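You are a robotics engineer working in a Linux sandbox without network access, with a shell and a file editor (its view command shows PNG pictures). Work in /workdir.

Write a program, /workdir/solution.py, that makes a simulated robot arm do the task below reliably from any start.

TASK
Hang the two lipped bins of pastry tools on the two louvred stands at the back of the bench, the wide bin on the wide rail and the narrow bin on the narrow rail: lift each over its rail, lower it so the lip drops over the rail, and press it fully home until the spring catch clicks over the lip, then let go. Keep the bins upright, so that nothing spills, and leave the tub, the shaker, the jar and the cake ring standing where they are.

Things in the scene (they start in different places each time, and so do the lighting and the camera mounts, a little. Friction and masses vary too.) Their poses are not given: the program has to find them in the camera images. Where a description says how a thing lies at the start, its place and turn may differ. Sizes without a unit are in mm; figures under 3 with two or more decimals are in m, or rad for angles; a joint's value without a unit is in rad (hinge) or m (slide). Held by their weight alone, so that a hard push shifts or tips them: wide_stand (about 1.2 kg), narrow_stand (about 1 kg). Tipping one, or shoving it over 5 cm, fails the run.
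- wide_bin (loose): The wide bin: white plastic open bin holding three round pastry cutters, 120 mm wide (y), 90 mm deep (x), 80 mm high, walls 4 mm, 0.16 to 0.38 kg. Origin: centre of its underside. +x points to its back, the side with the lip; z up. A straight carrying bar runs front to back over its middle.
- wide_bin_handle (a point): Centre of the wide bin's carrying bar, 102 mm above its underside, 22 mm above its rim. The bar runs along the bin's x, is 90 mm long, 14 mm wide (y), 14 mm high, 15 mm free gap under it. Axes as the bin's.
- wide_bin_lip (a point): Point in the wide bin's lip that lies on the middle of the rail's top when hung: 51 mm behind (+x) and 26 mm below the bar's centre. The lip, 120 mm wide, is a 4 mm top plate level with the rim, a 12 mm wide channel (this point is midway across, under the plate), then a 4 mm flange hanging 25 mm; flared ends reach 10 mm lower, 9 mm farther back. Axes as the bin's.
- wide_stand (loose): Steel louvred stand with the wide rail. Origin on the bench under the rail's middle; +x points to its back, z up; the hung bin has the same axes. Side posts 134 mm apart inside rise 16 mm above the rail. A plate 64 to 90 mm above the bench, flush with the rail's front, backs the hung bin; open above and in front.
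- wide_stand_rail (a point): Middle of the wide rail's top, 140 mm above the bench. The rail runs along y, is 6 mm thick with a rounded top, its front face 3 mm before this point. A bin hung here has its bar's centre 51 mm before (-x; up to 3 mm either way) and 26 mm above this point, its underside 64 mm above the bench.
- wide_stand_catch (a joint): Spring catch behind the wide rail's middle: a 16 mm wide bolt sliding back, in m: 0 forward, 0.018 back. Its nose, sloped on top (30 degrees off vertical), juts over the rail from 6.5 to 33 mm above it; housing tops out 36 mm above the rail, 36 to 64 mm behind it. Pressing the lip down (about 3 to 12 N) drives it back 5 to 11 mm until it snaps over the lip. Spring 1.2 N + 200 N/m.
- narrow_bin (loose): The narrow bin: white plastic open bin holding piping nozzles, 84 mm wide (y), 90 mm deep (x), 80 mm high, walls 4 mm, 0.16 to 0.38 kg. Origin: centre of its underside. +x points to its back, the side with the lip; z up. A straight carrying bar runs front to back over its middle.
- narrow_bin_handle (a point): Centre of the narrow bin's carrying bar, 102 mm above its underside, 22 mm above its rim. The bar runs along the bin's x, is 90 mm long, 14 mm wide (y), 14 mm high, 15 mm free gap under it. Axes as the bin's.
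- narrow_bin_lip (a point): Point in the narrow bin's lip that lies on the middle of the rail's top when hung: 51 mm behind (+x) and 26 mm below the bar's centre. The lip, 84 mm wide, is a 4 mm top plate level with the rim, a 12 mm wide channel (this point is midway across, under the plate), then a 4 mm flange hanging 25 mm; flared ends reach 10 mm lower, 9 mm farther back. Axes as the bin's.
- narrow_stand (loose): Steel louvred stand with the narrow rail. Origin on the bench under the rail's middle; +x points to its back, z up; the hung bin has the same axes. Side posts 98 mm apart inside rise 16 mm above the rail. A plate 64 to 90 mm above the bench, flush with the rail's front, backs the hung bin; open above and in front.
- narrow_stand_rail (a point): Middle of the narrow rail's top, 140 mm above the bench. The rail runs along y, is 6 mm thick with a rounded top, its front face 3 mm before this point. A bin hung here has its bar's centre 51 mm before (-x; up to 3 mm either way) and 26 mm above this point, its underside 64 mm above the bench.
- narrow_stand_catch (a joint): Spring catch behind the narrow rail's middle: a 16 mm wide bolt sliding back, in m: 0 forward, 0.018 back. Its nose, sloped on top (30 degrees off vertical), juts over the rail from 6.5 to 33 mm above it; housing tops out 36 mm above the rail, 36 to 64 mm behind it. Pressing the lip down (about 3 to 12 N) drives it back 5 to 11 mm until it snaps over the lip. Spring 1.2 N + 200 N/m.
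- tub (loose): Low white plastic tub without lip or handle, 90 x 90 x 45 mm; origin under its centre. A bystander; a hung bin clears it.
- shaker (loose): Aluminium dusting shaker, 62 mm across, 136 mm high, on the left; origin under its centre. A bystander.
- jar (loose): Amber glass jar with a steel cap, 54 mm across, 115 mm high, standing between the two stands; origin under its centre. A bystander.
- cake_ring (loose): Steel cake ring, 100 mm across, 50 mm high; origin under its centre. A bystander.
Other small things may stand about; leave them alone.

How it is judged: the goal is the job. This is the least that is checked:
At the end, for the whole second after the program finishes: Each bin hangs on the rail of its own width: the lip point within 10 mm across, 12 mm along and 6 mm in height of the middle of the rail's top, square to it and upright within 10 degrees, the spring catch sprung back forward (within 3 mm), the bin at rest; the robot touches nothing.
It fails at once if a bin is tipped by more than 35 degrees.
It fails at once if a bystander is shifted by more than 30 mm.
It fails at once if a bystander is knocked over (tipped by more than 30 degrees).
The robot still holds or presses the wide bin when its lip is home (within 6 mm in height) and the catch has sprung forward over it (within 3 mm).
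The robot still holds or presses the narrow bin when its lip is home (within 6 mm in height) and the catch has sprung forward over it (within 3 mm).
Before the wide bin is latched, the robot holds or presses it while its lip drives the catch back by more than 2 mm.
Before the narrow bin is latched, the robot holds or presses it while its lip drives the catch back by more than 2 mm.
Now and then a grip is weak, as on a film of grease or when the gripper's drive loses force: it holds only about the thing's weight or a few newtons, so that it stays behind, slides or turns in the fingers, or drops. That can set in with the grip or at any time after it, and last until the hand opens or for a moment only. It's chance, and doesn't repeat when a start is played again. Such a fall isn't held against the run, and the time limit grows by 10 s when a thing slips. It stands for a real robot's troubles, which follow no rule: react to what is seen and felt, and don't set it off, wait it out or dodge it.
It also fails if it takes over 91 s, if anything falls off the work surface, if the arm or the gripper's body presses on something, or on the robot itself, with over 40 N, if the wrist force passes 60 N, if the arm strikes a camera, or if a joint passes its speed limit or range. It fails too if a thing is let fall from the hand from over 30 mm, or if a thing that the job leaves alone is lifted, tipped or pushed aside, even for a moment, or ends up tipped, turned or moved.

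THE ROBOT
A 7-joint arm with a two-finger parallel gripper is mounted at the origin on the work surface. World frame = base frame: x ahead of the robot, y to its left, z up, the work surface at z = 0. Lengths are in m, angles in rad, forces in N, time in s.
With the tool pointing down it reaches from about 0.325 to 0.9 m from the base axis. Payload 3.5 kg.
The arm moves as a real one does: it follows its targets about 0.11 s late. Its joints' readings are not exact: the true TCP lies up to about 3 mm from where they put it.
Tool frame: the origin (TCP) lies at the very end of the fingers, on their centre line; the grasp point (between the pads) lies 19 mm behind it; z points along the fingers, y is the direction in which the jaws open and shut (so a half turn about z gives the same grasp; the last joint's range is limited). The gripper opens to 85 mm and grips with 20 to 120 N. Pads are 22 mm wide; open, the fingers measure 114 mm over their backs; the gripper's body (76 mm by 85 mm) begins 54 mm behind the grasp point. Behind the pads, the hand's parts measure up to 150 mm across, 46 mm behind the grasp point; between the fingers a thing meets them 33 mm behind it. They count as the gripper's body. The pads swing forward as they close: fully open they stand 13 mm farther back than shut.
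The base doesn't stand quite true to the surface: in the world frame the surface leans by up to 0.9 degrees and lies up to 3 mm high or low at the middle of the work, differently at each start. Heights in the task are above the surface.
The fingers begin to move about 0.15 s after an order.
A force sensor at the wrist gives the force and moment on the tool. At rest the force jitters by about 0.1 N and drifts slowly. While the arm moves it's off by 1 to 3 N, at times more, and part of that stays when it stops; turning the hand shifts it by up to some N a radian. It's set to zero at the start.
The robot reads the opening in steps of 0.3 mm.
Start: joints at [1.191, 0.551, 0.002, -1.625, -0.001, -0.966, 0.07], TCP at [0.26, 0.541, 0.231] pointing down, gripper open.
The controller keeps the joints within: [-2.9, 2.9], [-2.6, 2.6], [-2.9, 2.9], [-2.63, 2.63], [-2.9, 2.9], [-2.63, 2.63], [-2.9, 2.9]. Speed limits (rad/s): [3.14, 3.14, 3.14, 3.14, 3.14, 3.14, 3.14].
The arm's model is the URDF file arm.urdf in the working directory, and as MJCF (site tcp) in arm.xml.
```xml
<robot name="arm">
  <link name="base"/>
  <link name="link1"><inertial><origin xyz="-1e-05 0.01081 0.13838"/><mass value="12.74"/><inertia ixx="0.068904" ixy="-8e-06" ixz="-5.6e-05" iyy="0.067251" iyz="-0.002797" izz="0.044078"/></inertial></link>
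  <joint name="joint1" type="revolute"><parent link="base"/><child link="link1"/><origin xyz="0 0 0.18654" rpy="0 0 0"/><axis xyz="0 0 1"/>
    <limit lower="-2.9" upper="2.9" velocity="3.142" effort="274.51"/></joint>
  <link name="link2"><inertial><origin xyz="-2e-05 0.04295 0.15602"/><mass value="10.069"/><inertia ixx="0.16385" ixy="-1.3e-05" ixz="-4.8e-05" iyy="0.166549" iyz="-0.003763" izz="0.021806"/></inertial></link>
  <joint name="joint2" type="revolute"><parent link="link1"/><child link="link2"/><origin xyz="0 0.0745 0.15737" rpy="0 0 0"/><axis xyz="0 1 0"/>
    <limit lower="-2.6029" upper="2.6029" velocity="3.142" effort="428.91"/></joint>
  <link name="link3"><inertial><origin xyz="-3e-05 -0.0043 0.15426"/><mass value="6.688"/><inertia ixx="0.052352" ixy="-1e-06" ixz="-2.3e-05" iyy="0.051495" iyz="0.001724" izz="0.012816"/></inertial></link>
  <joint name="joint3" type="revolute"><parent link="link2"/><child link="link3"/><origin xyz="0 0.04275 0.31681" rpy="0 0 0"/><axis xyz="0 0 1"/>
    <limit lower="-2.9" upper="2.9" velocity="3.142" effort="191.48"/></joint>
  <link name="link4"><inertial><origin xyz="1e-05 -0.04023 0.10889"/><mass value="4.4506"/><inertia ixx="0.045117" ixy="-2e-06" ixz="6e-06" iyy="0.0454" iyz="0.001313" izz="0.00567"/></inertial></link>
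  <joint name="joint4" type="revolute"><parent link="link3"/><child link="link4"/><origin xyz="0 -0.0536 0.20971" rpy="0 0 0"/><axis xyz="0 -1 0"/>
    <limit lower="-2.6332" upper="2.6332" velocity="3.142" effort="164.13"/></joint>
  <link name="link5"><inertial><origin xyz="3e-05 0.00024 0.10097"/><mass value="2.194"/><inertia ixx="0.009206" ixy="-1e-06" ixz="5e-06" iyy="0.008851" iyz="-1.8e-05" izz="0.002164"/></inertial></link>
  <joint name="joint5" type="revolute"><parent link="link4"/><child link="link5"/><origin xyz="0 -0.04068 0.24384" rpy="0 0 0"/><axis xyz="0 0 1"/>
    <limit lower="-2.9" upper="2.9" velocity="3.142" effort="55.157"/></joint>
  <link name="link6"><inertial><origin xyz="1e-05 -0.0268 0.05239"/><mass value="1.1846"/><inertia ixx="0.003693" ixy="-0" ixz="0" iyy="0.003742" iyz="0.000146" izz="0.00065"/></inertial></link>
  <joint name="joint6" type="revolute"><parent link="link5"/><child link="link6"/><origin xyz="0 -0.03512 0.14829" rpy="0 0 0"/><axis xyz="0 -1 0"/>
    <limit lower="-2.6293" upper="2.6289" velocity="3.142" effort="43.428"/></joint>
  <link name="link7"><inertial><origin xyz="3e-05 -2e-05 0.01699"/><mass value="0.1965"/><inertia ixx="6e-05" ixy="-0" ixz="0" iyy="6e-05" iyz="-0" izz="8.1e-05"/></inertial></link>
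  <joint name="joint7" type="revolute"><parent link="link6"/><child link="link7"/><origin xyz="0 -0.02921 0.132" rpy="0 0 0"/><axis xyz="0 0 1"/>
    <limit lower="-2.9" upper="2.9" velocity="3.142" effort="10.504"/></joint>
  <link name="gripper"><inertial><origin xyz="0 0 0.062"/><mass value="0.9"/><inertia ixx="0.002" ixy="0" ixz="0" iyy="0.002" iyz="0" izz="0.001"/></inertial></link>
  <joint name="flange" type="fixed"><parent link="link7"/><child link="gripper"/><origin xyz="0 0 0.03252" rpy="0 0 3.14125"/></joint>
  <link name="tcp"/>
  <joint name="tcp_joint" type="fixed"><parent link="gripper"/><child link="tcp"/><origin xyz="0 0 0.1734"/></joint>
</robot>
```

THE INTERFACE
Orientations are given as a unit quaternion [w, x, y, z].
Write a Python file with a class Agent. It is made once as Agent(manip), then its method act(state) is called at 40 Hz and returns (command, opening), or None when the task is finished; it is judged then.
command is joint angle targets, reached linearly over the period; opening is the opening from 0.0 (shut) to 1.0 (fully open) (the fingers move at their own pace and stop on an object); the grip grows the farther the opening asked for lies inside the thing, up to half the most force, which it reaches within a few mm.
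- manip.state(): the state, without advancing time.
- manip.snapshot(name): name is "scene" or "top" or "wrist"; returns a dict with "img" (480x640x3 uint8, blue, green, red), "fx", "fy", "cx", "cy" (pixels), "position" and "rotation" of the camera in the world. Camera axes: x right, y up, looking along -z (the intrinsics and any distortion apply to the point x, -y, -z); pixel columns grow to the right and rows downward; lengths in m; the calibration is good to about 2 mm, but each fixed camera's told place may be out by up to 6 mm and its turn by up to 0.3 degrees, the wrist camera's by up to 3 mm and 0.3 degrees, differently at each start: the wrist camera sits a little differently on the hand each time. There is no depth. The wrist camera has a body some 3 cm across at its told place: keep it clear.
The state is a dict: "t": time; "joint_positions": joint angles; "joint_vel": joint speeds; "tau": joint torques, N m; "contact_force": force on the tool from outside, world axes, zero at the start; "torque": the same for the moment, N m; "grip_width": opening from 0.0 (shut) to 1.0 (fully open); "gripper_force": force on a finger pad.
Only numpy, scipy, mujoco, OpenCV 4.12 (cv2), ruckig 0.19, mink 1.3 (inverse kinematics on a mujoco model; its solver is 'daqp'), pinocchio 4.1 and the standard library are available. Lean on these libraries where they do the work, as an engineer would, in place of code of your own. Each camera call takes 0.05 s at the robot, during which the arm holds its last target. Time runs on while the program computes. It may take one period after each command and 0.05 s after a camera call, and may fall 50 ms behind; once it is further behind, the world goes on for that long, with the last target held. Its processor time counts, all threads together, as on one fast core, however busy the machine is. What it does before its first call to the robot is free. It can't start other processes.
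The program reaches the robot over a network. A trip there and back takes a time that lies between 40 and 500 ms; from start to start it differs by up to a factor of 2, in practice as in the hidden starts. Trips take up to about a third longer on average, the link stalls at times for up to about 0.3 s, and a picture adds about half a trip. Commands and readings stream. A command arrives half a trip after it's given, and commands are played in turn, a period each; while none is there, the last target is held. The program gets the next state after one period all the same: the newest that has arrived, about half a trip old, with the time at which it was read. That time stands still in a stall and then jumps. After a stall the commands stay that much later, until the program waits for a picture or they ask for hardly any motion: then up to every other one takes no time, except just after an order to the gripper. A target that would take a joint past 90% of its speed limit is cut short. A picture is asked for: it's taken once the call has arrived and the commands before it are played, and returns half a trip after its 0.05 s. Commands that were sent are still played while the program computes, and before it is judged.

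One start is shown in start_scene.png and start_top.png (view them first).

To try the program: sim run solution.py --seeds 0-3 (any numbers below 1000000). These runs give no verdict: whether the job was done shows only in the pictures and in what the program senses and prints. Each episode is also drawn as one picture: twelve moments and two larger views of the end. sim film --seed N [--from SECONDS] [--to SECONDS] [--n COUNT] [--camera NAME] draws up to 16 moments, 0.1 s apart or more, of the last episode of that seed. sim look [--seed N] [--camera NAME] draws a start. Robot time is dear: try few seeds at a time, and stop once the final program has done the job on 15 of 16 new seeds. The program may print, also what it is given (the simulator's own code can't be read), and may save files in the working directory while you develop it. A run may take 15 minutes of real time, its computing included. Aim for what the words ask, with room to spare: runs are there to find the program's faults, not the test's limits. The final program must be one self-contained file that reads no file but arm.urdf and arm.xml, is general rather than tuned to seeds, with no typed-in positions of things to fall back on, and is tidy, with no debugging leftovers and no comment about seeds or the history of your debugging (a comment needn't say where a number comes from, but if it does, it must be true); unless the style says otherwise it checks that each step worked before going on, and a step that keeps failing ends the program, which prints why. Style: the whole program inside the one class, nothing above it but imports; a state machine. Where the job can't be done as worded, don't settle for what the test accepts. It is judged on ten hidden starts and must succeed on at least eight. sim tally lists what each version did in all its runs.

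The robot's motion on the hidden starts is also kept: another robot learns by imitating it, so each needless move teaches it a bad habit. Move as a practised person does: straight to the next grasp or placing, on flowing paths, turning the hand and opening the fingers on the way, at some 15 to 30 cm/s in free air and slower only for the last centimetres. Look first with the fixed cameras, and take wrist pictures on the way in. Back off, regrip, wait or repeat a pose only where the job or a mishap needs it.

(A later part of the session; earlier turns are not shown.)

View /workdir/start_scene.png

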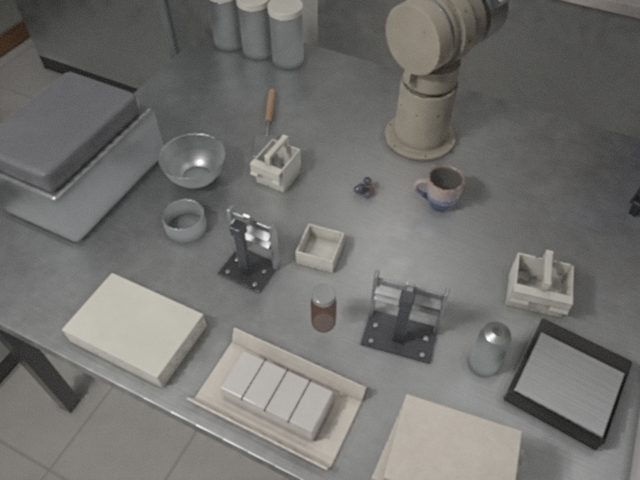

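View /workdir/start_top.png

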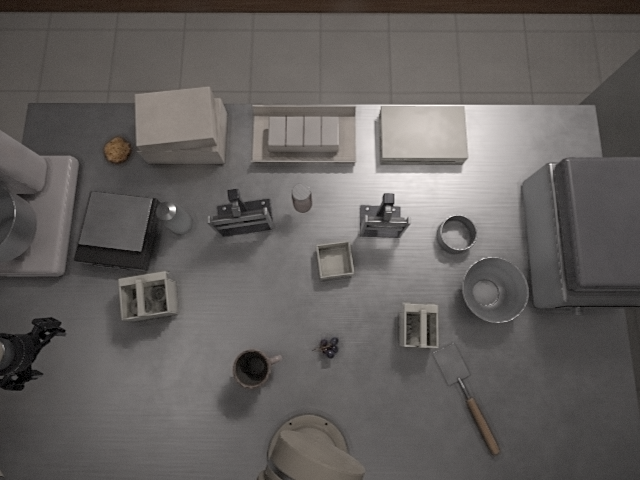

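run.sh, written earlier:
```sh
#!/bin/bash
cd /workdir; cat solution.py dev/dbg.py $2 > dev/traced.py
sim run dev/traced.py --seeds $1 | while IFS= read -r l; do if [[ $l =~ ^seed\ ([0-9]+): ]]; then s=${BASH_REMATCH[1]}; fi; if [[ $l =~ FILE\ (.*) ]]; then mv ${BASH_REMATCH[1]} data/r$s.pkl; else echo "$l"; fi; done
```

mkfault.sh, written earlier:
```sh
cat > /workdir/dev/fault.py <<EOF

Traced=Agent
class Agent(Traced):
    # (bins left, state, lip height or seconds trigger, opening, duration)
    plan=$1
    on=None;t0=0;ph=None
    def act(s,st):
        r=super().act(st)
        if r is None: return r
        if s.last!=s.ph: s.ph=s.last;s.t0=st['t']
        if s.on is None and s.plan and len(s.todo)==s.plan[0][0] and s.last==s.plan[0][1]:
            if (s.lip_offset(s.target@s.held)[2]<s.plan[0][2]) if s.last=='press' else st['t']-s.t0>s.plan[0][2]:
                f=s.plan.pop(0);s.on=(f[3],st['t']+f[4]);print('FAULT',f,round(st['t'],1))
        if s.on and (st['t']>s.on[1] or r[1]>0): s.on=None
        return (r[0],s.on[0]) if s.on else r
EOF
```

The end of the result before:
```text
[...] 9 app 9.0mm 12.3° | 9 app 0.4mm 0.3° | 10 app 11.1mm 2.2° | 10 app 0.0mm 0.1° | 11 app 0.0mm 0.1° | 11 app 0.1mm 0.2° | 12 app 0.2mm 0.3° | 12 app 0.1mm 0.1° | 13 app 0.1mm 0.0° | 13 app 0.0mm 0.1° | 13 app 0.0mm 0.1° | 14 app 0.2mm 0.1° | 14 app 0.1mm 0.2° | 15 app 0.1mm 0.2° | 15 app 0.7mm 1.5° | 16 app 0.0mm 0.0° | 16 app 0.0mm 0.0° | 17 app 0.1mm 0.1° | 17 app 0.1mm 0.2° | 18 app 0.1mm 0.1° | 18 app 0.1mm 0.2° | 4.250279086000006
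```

```bash
cd /workdir/dev; f(){ bash mkfault.sh "$2"; ./run.sh $1 dev/fault.py | grep -v -e printed -e "1 run"; }
f 21 "[(2,'press',.05,.1635,.5),(1,'press',.028,.25,.3)]"; sed -n '346,$p' ../solution.py
```

```text
seed 21: ran (69.03 s, 28.25 s of it while the program computed)
  peaks (forces smoothed over 0.04 s; joint_speed as a share of its limit): {'wrist_N': 54.73, 'joint_speed': 0.91}
    FAULT (2, 'press', 0.05, 0.1635, 0.5) 11.6
    Trying again: the catch has not closed over the wide bin.
    catch True lip [-3.   1.4 -0.5] F [ 3.4 -0.5  5.4]
    The wide bin is hung and latched.
    FAULT (1, 'press', 0.028, 0.25, 0.3) 29.0
    Trying again: the catch has not closed over the narrow bin.
    Trying again: the narrow bin is loose in the fingers.
    Trying again: the narrow bin is loose in the fingers.
    Stopping: the narrow bin is not to be seen upright anywhere.
    survey@0.0 approach@0.0 grasp@5.9 carry@8.3 align@10.2 press@10.3 check_latch@12.7 regrip@12.8 grasp@15.8 press@19.9 check_latch@20.6 release@20.7 approach@21.8 grasp@23.4 carry@25.6 align@27.4 press@27.5 check_latch@29.9 regrip@29.9 grasp@32.6 carry@36.1 align@37.5 put_back@37.6 set_down@40.8 regrip@43.7 grasp@44.1 carry@46.0 align@47.4 put_back@47.4 set_down@50.6 regrip@53.9 recover@54.5 inspect_fall@57.3 None@63.5
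seed 21 drawn, picture: /workdir/pics/film_56_21.png
            return None
        print(f"Trying again: {reason}.")
        return state

    # ------------------------------------------------------------------ planning

    def next_bin(self):
        """Puts the next bin that can be hung first, and returns the state that starts on it."""
        for name in self.todo:
            free = self.room(name, self.stands[name]) > 0.003
            if free or (name not in self.eased and self.roomy_place(name) is not None):
                self.todo = [name] + [other for other in self.todo if other != name]
                return self.approach if free else self.make_room
        for name in self.todo:
            print(f"Stopping: the {name} bin cannot be hung without disturbing a bystander.")
        return self.withdraw

    def order_cost(self, order):
        """Length of the empty moves, plus a penalty if the first bin would crowd the second."""
        first, second = order
        hung = self.stands[first] @ self.pose(self.HUNG)
        length = (np.linalg.norm(self.bins[first][:2, 3] - self.target[:2, 3])
                  + np.linalg.norm(self.bins[second][:2, 3] - hung[:2, 3]))
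        waiting = self.outlines([second], [])
        return length + 50 * max(0.025 - self.gaps(self.bin_shapes[first], hung, waiting).min(), 0)

    def outlines(self, bins, stands):
        """Points along the bold edges of the named bins and stands."""
        things = [(self.bin_shapes[name], self.bins[name]) for name in bins]
        things += [(self.stand_shapes[name], self.stands[name]) for name in stands]
        return np.vstack([self.apply(pose, shape.bold.points) for shape, pose in things])

    def gaps(self, shape, pose, points):
        """Level distances of points from the shape's main box, negative inside it."""
        local = self.apply(np.linalg.inv(pose), points)[:, :2]
        outside = np.maximum(shape.boxes[0, :2, 0] - local, local - shape.boxes[0, :2, 1])
        return np.linalg.norm(np.maximum(outside, 0), axis=1) + np.minimum(outside.max(axis=1), 0)

    def bystander_gap(self, shape, pose):
        centres = [self.rounds[name][:3, 3] for name in self.RADIUS]
        return (self.gaps(shape, pose, centres) - list(self.RADIUS.values())).min()

    def room(self, name, stand):
        """The gap to the shaker, the jar and the other bin when hanging on a stand at this pose."""
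        shape = self.bin_shapes[name]
        entering = stand @ self.pose((self.HUNG[0] + self.ENTRY, 0, 0))
        other_bin = self.outlines(set(self.bins) - {name}, [])
        return min(self.bystander_gap(shape, entering), self.gaps(shape, entering, other_bin).min())

    def roomy_place(self, name):
        """The nearest pose of the stand that leaves its bin room, or None if that is too far."""
        shape, stand = self.stand_shapes[name], self.stands[name]
        corners = np.array(list(itertools.product(*shape.boxes[0])))
        things = self.outlines(self.bins, set(self.stands) - {name})
        ticks = np.arange(-0.039, 0.04, 0.003)
        best, least = None, np.inf
        for x, y, yaw in itertools.product(ticks, ticks, np.arange(-0.48, 0.49, 0.06)):
            shift = self.pose((x, y, 0), yaw)
            moves = self.apply(shift, corners) - corners
            farthest = np.linalg.norm(moves, axis=1).max()
            cost = farthest + 0.5 * max(moves[:, 0].max(), 0)  # little space behind the stands
            place = stand @ shift
            if (farthest < self.MOST_EASING and cost < least and self.room(name, place) > 0.009
                    and self.bystander_gap(shape, place) > 0.008
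                    and self.gaps(shape, place, things).min() > 0.015):
                best, least = place, cost
        return best

    def carrying_height(self, start, end):
        """Height of the bin's underside on a straight carry: higher if it crosses a stand."""
        name = self.todo[0]
        tall = self.outlines(set(self.bins) - set(self.todo), self.stands)
        route = np.linspace([*start[:3, 3], self.yaw(start)], [*end[:3, 3], self.yaw(end)], 40)
        gap = min(self.gaps(self.bin_shapes[name], self.pose(step[:3], step[3]), tall).min()
                  for step in route)
        return self.HOVER[2] if gap > 0.015 else self.OVER_STANDS

    # ------------------------------------------------------------------ sensing

    def tool(self):
        self.measured.update(np.array(self.state["joint_positions"]))
        return self.measured.get_transform_frame_to_world("tcp", "site").as_matrix()

    def empty(self):
        return self.state["grip_width"] < 0.08

    def weak(self):
        return self.state["gripper_force"] < self.FIRM_GRIP

    def bumped(self):
        return np.linalg.norm(self.state["contact_force"]) > self.MOST_FORCE

    def seated(self):
        return self.state["contact_force"][2] > self.SEATING_FORCE

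    def measure_grip(self, view, tool, hand):
        """Updates where the bin sits in the hand. Returns its pose, or None if it is not seen."""
        pose = None if self.empty() else self.locate_close(view, tool @ self.held, hand)
        if pose is not None:
            self.held = np.linalg.inv(tool) @ pose
        return pose

    def lost(self, pose):
        """Whether the bin is neither seen nor felt in the hand."""
        return pose is None and (self.empty() or self.state["gripper_force"] < 0.5)

    def secure(self):
        """Whether the bin still sits well enough between the pads to be hung as it is."""
        moved = self.hand_at(np.eye(4), self.GRASP) @ self.held
        slide = np.linalg.norm(self.apply(moved, self.BAR) - self.BAR)
        return slide < 0.015 and self.tilt(moved) < (0.07 if self.weak() else 0.2)

    def lip_offset(self, pose):
        """Where the lip of the current bin at this pose is from its rail, in the stand's axes."""
        return self.apply(np.linalg.inv(self.stands[self.todo[0]]) @ pose, self.LIP) - self.RAIL

    def hooked(self, pose):
        return np.all(np.abs(self.lip_offset(pose)) < (0.012, 0.012, 0.027))

    def look(self):
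        """Takes a wrist picture. Returns it, the tool's pose and the hand as a (shape, pose)."""
        yield from self.hold(0.075)
        view = self.picture("wrist")
        tool = view.pose @ np.linalg.inv(self.mount)
        return view, tool, (self.hand_shape(self.state["grip_width"]), tool)

    def locate(self, view, shape, guess, others):
        """The pose of a thing that is within some 25 mm of the guess, or None."""
        pose = guess
        for rise, turn, reach, step in ((0.005, 0.05, 0.026, 0.0009), (0.002, 0.02, 0.005, 0.0003)):
            guesses = [pose @ self.pose((0, 0, z), yaw)
                       for z in (-rise, 0, rise) for yaw in np.linspace(-turn, turn, 7)]
            _, pose = self.search(view, shape, guesses, reach, step, others)
        share, pose = self.refine(view, shape, pose, (0.005,) * 3 + (0.015, 0.015, 0.05), others)
        return pose if share > self.GOOD_MATCH else None

    def locate_widely(self, view, shape, guess, others, leeway, reach):
        """As locate, but slower: a beam search within a leeway of roll, pitch, yaw and height."""
        def varied(pose, change):
            turned = self.pose(np.add(self.BAR, (0, 0, change[3])))
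            turned[:3, :3] = Rotation.from_euler("xyz", change[:3]).as_matrix()
            return pose @ turned @ self.pose(np.negative(self.BAR))

        def changes(count, scale):
            return (2 * sampler.random(count) - 1) * leeway * scale

        sampler = qmc.Halton(4, scramble=False)
        starts = [self.search(view, shape, [varied(guess, change)], reach, 0.0013, others)
                  for change in changes(200, 1)]
        results = []
        for _, pose in sorted(starts, key=lambda start: -start[0])[:6]:
            for scale in (0.5, 0.25, 0.12, 0.06):
                guesses = [pose] + [varied(pose, change) for change in changes(20, scale)]
                _, pose = self.search(view, shape, guesses, 0.02 * scale, 0.002 * scale, others)
            results.append(self.refine(view, shape, pose, (0.01,) * 3 + (0.1,) * 3, others))
        share, pose = max(results, key=lambda result: result[0])
        return pose if share > self.GOOD_MATCH else None

    def locate_close(self, view, guess, hand):
        """The bin in or just under the hand, where it may have slid or pitched; or None."""
        known = (view, self.bin_shapes[self.todo[0]], guess, [hand])
        pose = self.locate(*known)
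        if pose is not None:
            x, _, z = self.apply(np.linalg.inv(guess) @ pose, self.LIP) - self.LIP
            if np.hypot(x, z) < 0.003:
                return pose
        return self.locate_widely(*known, (0.01, 0.45, 0.03, 0.026), 0.035)

    def catch_forward(self, view):
        """Whether the edges of the catch's nose show where they lie when it is forward."""
        stand = self.stands[self.todo[0]]
        seen = self.predict(view, self.nose_shape, stand, slice(None))
        travels = np.arange(-0.002, 0.011, 0.0002)
        pixels = seen.pixels[:, None] + np.outer(travels, stand[:3, 0]) @ seen.flow
        match = cv2.dilate(self.contrast(view.edges, seen, pixels), np.ones((1, 7))).mean(axis=0)
        return match[travels < 0.002].max() > 0.85 * match.max()

    # ------------------------------------------------------------------ motion

    def hand_at(self, frame, point):
        """The tool pointing down at a point of a thing's frame, its x axis along the thing's."""
        return frame @ self.pose(point) @ np.diag([1.0, -1, -1, 1])

    def command(self):
        self.reach.set_target(mink.SE3.from_matrix(self.target))
        for _ in range(2):
            velocity = mink.solve_ik(self.commanded, [self.reach, self.elbow], self.PERIOD, "daqp",
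                                     damping=1e-6, limits=self.limits)
            self.commanded.integrate_inplace(velocity, self.PERIOD)
        return self.commanded.q, self.opening

    def hold(self, seconds, until=lambda: False):
        """Keeps the pose for the time given, or until the condition holds."""
        for _ in range(round(seconds / self.PERIOD)):
            yield self.command()
            if until():
                return True
        return False

    def close(self):
        """Shuts the fingers until they grip firmly, meet, or stall with a weak grip."""
        self.opening = 0.0
        yield from self.hold(1.2, lambda: self.state["grip_width"] < 0.2 or not self.weak())
        if self.weak():
            since = self.state["t"]
            yield from self.hold(0.5, lambda: self.state["t"] > since + 0.15 or not self.weak())

    def open(self, opening=OPEN):
        """Lets go. Returns whether the fingers have parted."""
        self.opening = opening
        return (yield from self.hold(1.2, lambda: self.state["grip_width"] > opening - 0.2))

    def arch(self, goal, height):
        """Vias of a path that rises to the height, crosses, and comes down on the goal."""
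        start, end = self.target[:3, 3], goal[:3, 3]
        up = np.append(start[:2], max(height, start[2]))
        over = np.append(end[:2], max(height, end[2]))
        distance = np.linalg.norm(end[:2] - start[:2])
        if distance < 0.01:
            return []
        lead = (over - up) * min(0.33, 0.07 / distance)
        vias = [up + lead, over - lead]
        if height - start[2] > 0.03:
            vias = [start + 0.6 * (up - start), up] + vias
        if height - end[2] > 0.04:
            vias += [over, end + 0.6 * (over - end)]
        return vias

    def travel(self, goal):
        """Moves the empty hand across the bench."""
        rise = np.clip(self.PEEK[2] - self.target[2, 3], 0, 0.05)
        yield from self.move(goal, self.arch(goal, self.TRAVEL_HEIGHT), straight=(rise, 0))

    def convey(self, place, stop):
        """Carries the bin to a pose, turning it only while it is above its neighbours."""
        start, goal = self.target @ self.held, place @ np.linalg.inv(self.held)
        height = self.carrying_height(start, place) + goal[2, 3] - place[2, 3]
        straight = np.maximum(0.12 - np.array([start[2, 3], place[2, 3]]), 0)
        return (yield from self.move(goal, self.arch(goal, height), straight=straight, stop=stop))

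    def move(self, goal, vias=(), slow=None, straight=(0, 0), stop=lambda: False):
        """Moves the tool along a spline shaped by the vias. Returns False if stop() cut it short.

        slow is the (length, speed) of a careful last stretch; straight gives the lengths at the
        start and at the end over which the hand does not turn."""
        controls = np.array([self.target[:3, 3], *vias, goal[:3, 3]])
        degree = min(3, len(controls) - 1)
        knots = np.pad(np.linspace(0, 1, len(controls) - degree + 1), degree, mode="edge")
        dense = BSpline(knots, controls, degree)(np.linspace(0, 1, 600))
        arc = np.append(0, np.cumsum(np.linalg.norm(np.diff(dense, axis=0), axis=1) + 1e-9))
        along, step = np.linspace(0, arc[-1], 200, retstep=True)
        points = np.column_stack([np.interp(along, arc, column) for column in dense.T])

        first, last = np.minimum(straight, 0.45 * arc[-1])
        turned = np.clip((along - first) / (arc[-1] - first - last), 0, 1)
        turned = turned ** 2 * (3 - 2 * turned)
        ends = Rotation.from_matrix([self.target[:3, :3], goal[:3, :3]])
        slerp = Slerp([0, 1], ends)

        # Seconds per metre: more in bends, where the hand turns fast, and in the last stretch.
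        bend = np.linalg.norm(np.gradient(np.gradient(points, step, axis=0), step, axis=0), axis=1)
        twist = np.gradient(turned, step) * (ends[0].inv() * ends[1]).magnitude()
        pace = np.maximum(1 / self.SPEED, np.maximum(np.sqrt(bend / 1.2), twist / 1.3))
        if slow:
            before = np.maximum(arc[-1] - slow[0] - along, 0)
< truncated lines 279-356 >
...):
        """Body, lip, bar with its two posts, and the lip's flared ends."""
        h = 500 * width
        bold = self.outline(-45, 61, -h, h, 80) + self.outline(-45, 45, -7, 7, 109, 1)[::2]
        bold += self.outline(-41, 41, 4 - h, h - 4, 80, -1)
        fine = self.outline(-45, 45, -7, 7, 109)[1::2]
        boxes = [(-45, 45, -h, h, 0, 80), (45, 61, -h, h, 51, 80), (-45, 45, -7, 7, 95, 109),
                 (37, 45, -7, 7, 80, 95), (-45, -37, -7, 7, 80, 95), (61, 70, -h, h, 41, 46)]
        return self.shape(bold, fine, boxes)

    def stand_shape(self, width):
        """Base, catch housing and its column, rail, louvre, catch, side posts and base screws."""
        inner = 500 * width + 7
        outer = inner + 8
        bold = self.outline(-7.2, 83.2, -outer, outer, 4, -1)
        bold += self.outline(36, 64, -14, 14, 174)
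        fine = self.outline(38.1, 61.9, -12, 12, 176, 1)
        fine += self.outline(12, 20.6, -inner, inner, 115)[:3]
        fine += self.outline(21, 35, -6.5, 6.5, 165, 1)[::2]
        boxes = [(-7.2, 83.2, -outer, outer, 0, 4), (36, 64, -14, 14, 142, 174),
                 (44, 56, -10, 10, 4, 142), (-3, 3, -inner, inner, 64, 138),
                 (3, 20.6, -inner, inner, 55, 115), (12, 36, -6.5, 6.5, 147, 165)]
        for side in (-1, 1):
            y0, y1 = sorted((side * (inner + 0.7), side * (inner + 6.4)))
            bold += self.outline(-6.2, 11, y0, y1, 156, 1)
            boxes.append((-7, 12, *sorted((side * inner, side * outer)), 4, 155))
            for x in (30.7, 70.7):
                fine += self.circle(x, side * (inner - 12.2), 10.7, 5.6, 8, 1)
        return self.shape(bold, fine, boxes)

    def round_shape(self, profile):
        """A turned thing, from the (radius, height) of its rings."""
        rings = [self.circle(0, 0, z, radius, 24, 1) for radius, z in profile]
        sides = [(a[0], b[0], 1) for low, high in zip(rings, rings[1:]) for a, b in zip(low, high)]
        return self.shape(sum(rings, []), sides, [], rounded=True)

    def hand_shape(self, opening):
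        """The fingers and linkages that hide part of the wrist camera's view, in the tool frame."""
        g = 42.5 * opening
        boxes = [(-13, 13, g - 1, g + 17, -45, 1), (-13, 13, -g - 17, 1 - g, -45, 1),
                 (-22, 22, g - 4, 75, -100, -30), (-22, 22, -75, 4 - g, -100, -30)]
        return SimpleNamespace(boxes=np.reshape(boxes, (-1, 3, 2)) / 1000)

    # ------------------------------------------------------------------ vision

    def picture(self, camera):
        """A picture as the gradient of its log brightness, with the camera's optical frame."""
        shot = self.manip.snapshot(camera)
        self.state = self.manip.state()
        pose = self.pose(shot["position"])
        pose[:3, :3] = Rotation.from_quat(np.roll(shot["rotation"], -1)).as_matrix() * (1, -1, -1)
        grey = cv2.cvtColor(np.asarray(shot["img"], np.float32), cv2.COLOR_BGR2GRAY)
        light = np.log(cv2.GaussianBlur(grey, (0, 0), 0.7) + 25)
        gradient = self.gradient(light)
        soft = self.saturate(cv2.GaussianBlur(gradient, (0, 0), 1.3), knee=0.015)
        return SimpleNamespace(pose=pose, light=light, gradient=gradient,
                               edges=self.saturate(gradient), soft_edges=soft,
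                               focal=np.array([shot["fx"], shot["fy"]]),
                               centre=np.array([shot["cx"], shot["cy"]]))

    @staticmethod
    def gradient(image):
        return np.dstack([cv2.Sobel(image, cv2.CV_32F, dx, 1 - dx, scale=1 / 8) for dx in (1, 0)])

    @staticmethod
    def saturate(gradient, knee=0.03):
        """Shrinks strong gradients to unit length, so that glare and shade count alike."""
        return gradient / np.sqrt(gradient[..., :1] ** 2 + gradient[..., 1:] ** 2 + knee ** 2)

    @staticmethod
    def project(view, points):
        local = (points - view.pose[:3, 3]) @ view.pose[:3, :3]
        return local[..., :2] / local[..., 2:] * view.focal + view.centre

    @staticmethod
    def contrast(gradient, seen, pixels):
        """Edge strength across each seen edge point, at that point's row of trial pixels."""
        found = cv2.remap(gradient, pixels.astype(np.float32), None, cv2.INTER_LINEAR)
        normals = seen.normals.astype(np.float32)
        across = found[..., 0] * normals[:, :1] + found[..., 1] * normals[:, 1:]
        across[seen.shades == 0] = np.abs(across[seen.shades == 0])
        across[seen.shades < 0] *= -1
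        return across

    def visible(self, view, shape, pose, others=()):
        """Marks the edge points hidden neither by the shape nor by the (shape, pose) others."""
        points = self.apply(pose, shape.edges.points)
        pixels = self.project(view, points)
        clear = np.all((pixels > 3) & (pixels < np.subtract(view.light.shape[::-1], 4)), axis=1)
        if shape.rounded:
            hull = ConvexHull(pixels).equations
            clear &= (pixels @ hull[:, :2].T + hull[:, 2]).max(axis=1) > -0.05
        for body, place in ((shape, pose), *others):
            boxes = body.boxes + np.array([-1, 1]) * (-0.0004 if body is shape else 0.002)
            inverse = np.linalg.inv(place)
            eye = self.apply(inverse, view.pose[:3, 3])
            rays = self.apply(inverse, points)[:, None] - eye + 1e-12
            a, b = (boxes[..., 0] - eye) / rays, (boxes[..., 1] - eye) / rays
            enter, leave = np.minimum(a, b).max(axis=2), np.maximum(a, b).min(axis=2)
            clear &= ~np.any((enter < leave) & (enter < 1) & (leave > 0), axis=1)
        return clear

    def predict(self, view, shape, pose, mask):
        """Where the marked edge points should show, and how they move when the shape shifts."""
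        points = self.apply(pose, shape.edges.points[mask])
        pixels = self.project(view, points)
        flow = (self.project(view, points[:, None] + 1e-5 * np.eye(3)) - pixels[:, None]) / 1e-5
        along = np.einsum("ni,nij->nj", shape.edges.tangents[mask] @ pose[:3, :3].T, flow)
        normals = along[:, ::-1] * (1, -1) / np.linalg.norm(along, axis=1, keepdims=True)
        return SimpleNamespace(points=points, pixels=pixels, flow=flow, normals=normals,
                               shades=shape.edges.shades[mask])

    def scan(self, view, shape, turn, count):
        """The best few poses anywhere within reach, by matching the bold edges in plan view."""
        cell, pad = 0.0025, 46
        xs, ys = np.arange(0.08, 0.95, cell), np.arange(-0.66, 0.66, cell)
        plans = {}
        for z in set(shape.bold.points[:, 2]):
            grid = np.stack(np.broadcast_arrays(xs[None], ys[:, None], z), axis=-1)
            pixels = self.project(view, grid).astype(np.float32)
            plan = cv2.remap(view.light, pixels, None, cv2.INTER_LINEAR)
            plans[z] = self.saturate(self.gradient(plan))
        rows, columns = len(ys) - 2 * pad, len(xs) - 2 * pad
        yaws = np.arange(-turn, turn + 0.01, 0.08)
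        scores = np.zeros((len(yaws), rows, columns), np.float32)
        for yaw, score in zip(yaws, scores):
            turned, layers = self.pose(yaw=yaw), {}
            points = self.apply(turned, shape.bold.points)
            tangents = self.apply(turned, shape.bold.tangents)
            for (x, y, z), (tx, ty, _), shade in zip(points, tangents, shape.bold.shades):
                key = (z, tx, ty, shade)
                if key not in layers:
                    across = cv2.transform(plans[z], np.array([[-ty, tx]]) * (shade or 1))
                    layers[key] = across if shade else np.abs(across)
                row, column = pad + round(y / cell), pad + round(x / cell)
                score += layers[key][row:row + rows, column:column + columns]
        best, poses = scores.max(axis=0), []
        for _ in range(count):
            column, row = cv2.minMaxLoc(best)[3]
            yaw = yaws[scores[:, row, column].argmax()]
            poses.append(self.pose((xs[pad + column], ys[pad + row], 0), yaw))
            cv2.circle(best, (column, row), 6, 0, -1)
        return poses

    def search(self, view, shape, guesses, reach, step, others=()):
        """The best score and pose among the guesses, each tried on a level grid of shifts."""
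        ticks = np.arange(-reach, reach + step / 2, step)
        shifts = np.array(list(itertools.product(ticks, ticks, [0])))
        best = (0.0, guesses[0])
        for guess in guesses:
            mask = self.visible(view, shape, guess, others)
            if mask.sum() < self.FEWEST_POINTS:
                continue
            seen = self.predict(view, shape, guess, mask)
            pixels = seen.pixels[:, None] + shifts @ seen.flow
            coarse = step * np.abs(seen.flow).max() > 1.5  # pixels from one shift to the next
            edges = view.soft_edges if coarse else view.edges
            scores = self.contrast(edges, seen, pixels).mean(axis=0)
            if scores.max() > best[0]:
                best = (scores.max(), self.pose(shifts[scores.argmax()]) @ guess)
        return best

    def refine(self, view, shape, pose, spread, others=()):
        """Pulls a nearly right pose onto the picture's edges by robust least squares.

        spread is the pose's uncertainty along and about its own axes. Returns the share of the
        visible edge points that lie on an edge, and the pose."""
        moved, share = np.zeros(6), 0.0
        stiffness = 1 / np.square(spread)
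        for window in (5, 4, 3, 2, 1.5, 1.5):
            mask = self.visible(view, shape, pose, others)
            if mask.sum() < self.FEWEST_POINTS:
                return 0.0, pose
            seen = self.predict(view, shape, pose, mask)
            offsets = np.arange(-window - 1, window + 1.1, 0.2)
            pixels = seen.pixels[:, None] + offsets[:, None] * seen.normals[:, None]
            strength = cv2.blur(self.contrast(view.gradient, seen, pixels), (7, 1))
            middle = strength[:, 1:-1]
            peaks = middle * ((middle >= strength[:, :-2]) & (middle > strength[:, 2:]))
            peaks = np.clip(peaks, 0, 0.06) * np.exp(-0.5 * (offsets[1:-1] / window) ** 2)
            error, found = offsets[1:-1][peaks.argmax(axis=1)], peaks.max(axis=1)
            weight = np.minimum(found / 0.03, 1) / (1 + (2 * error / window) ** 2) ** 2
            shift = np.einsum("nij,nj->ni", seen.flow, seen.normals) @ pose[:3, :3]
            jacobian = np.hstack([shift, np.cross(shape.edges.points[mask], shift)])
            weighted = jacobian.T * weight
            step = np.linalg.solve(weighted @ jacobian + np.diag(stiffness),
                                   weighted @ error - stiffness * moved)
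            moved += step
            change = self.pose(step[:3])
            change[:3, :3] = Rotation.from_rotvec(step[3:]).as_matrix()
            pose = pose @ change
            share = np.mean((np.abs(error) < 1.3) & (found > 0.01))
        return share, pose

    def find(self, top, scene, shape, turn):
        """Candidate (score, pose) pairs for a thing on the bench, as both fixed cameras see it."""
        candidates = []
        for guess in self.scan(top, shape, turn, 4):
            _, guess = self.refine(top, shape, guess, self.ON_BENCH)
            score_top, from_top = self.search(top, shape, [guess], 0.001, 0.001)
            score_scene, from_scene = self.search(scene, shape, [guess], 0.018, 0.0015)
            position = 0.6 * from_top[:3, 3] + 0.4 * from_scene[:3, 3]
            candidates.append(((score_top + score_scene) / 2, self.pose(position, self.yaw(guess))))
        return candidates

    def find_pair(self, top, scene, shapes, turn):
        """The poses of the wide and the narrow thing by name; empty unless both are found."""
        options = [self.find(top, scene, shape, turn) for shape in shapes.values()]
        pairs = [(a, b) for a, b in itertools.product(*options) if min(a[0], b[0]) > 0.5
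                 and np.linalg.norm(a[1][:2, 3] - b[1][:2, 3]) > 0.09]
        best = max(pairs, key=lambda pair: pair[0][0] + pair[1][0], default=())
        return {name: pose for name, (_, pose) in zip(shapes, best)}

    def find_fallen(self, views, name):
        """The pose of a bin that has landed upright, or None; the arm may hide it in one view."""
        shape = self.bin_shapes[name]
        other = next(pose for key, pose in self.bins.items() if key != name)
        best = (self.GOOD_MATCH, None)
        for view, hiding in views:
            for guess in self.scan(view, shape, 1.6, 4):
                _, guess = self.refine(view, shape, guess, self.ON_BENCH, hiding)
                scores = sorted(self.search(each, shape, [guess], 0.015, 0.001, hides)[0]
                                for each, hides in views)
                score = np.mean(scores[-2:])
                if score > best[0] and np.linalg.norm(guess[:2, 3] - other[:2, 3]) > 0.08:
                    best = (score, guess)
        return best[1]

    def find_round(self, views, shape, y_range, known):
        """The pose of a turned thing, from how well edge directions follow its silhouette.

        known lists (shape, pose) pairs: they hide parts of it and show each camera's error."""
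        layers = []
        for view in views:
            gx, gy = cv2.split(self.saturate(view.gradient, knee=0.012))
            errors = [self.search(view, body, [place], 0.012, 0.001)[1][:3, 3] - place[:3, 3]
                      for body, place in known]
            true = SimpleNamespace(**vars(view))
            true.pose = self.pose(-np.mean(errors, axis=0)) @ view.pose
            directions = np.dstack([gx * gx - gy * gy, 2 * gx * gy])
            for body, place in known:
                for box in body.boxes:
                    corners = self.project(true, self.apply(place, list(itertools.product(*box))))
                    cv2.fillConvexPoly(directions, cv2.convexHull(np.int32(corners.round())), 0)
            layers.append((true, directions))
        ticks = np.arange(-0.04, 0.04, 0.002)
        shifts = np.array(list(itertools.product(ticks, ticks, [0])), np.float32)
        best = (-1.0, None)
        for x, y in itertools.product(np.arange(0.38, 0.8, 0.08), np.arange(*y_range, 0.08)):
            tile, scores = self.pose((x, y, 0)), 0
            for view, directions in layers:
                seen = self.predict(view, shape, tile, self.visible(view, shape, tile))
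                if len(seen.pixels) >= self.FEWEST_POINTS:
                    nx, ny = seen.normals.T
                    seen.normals = np.column_stack([nx * nx - ny * ny, 2 * nx * ny])
                    pixels = np.float32(seen.pixels[:, None]) + shifts @ np.float32(seen.flow)
                    scores = scores + self.contrast(directions, seen, pixels).mean(axis=0) / 2
            if np.max(scores) > best[0]:
                best = (np.max(scores), self.pose(shifts[np.argmax(scores)]) @ tile)
        return best[1]
```

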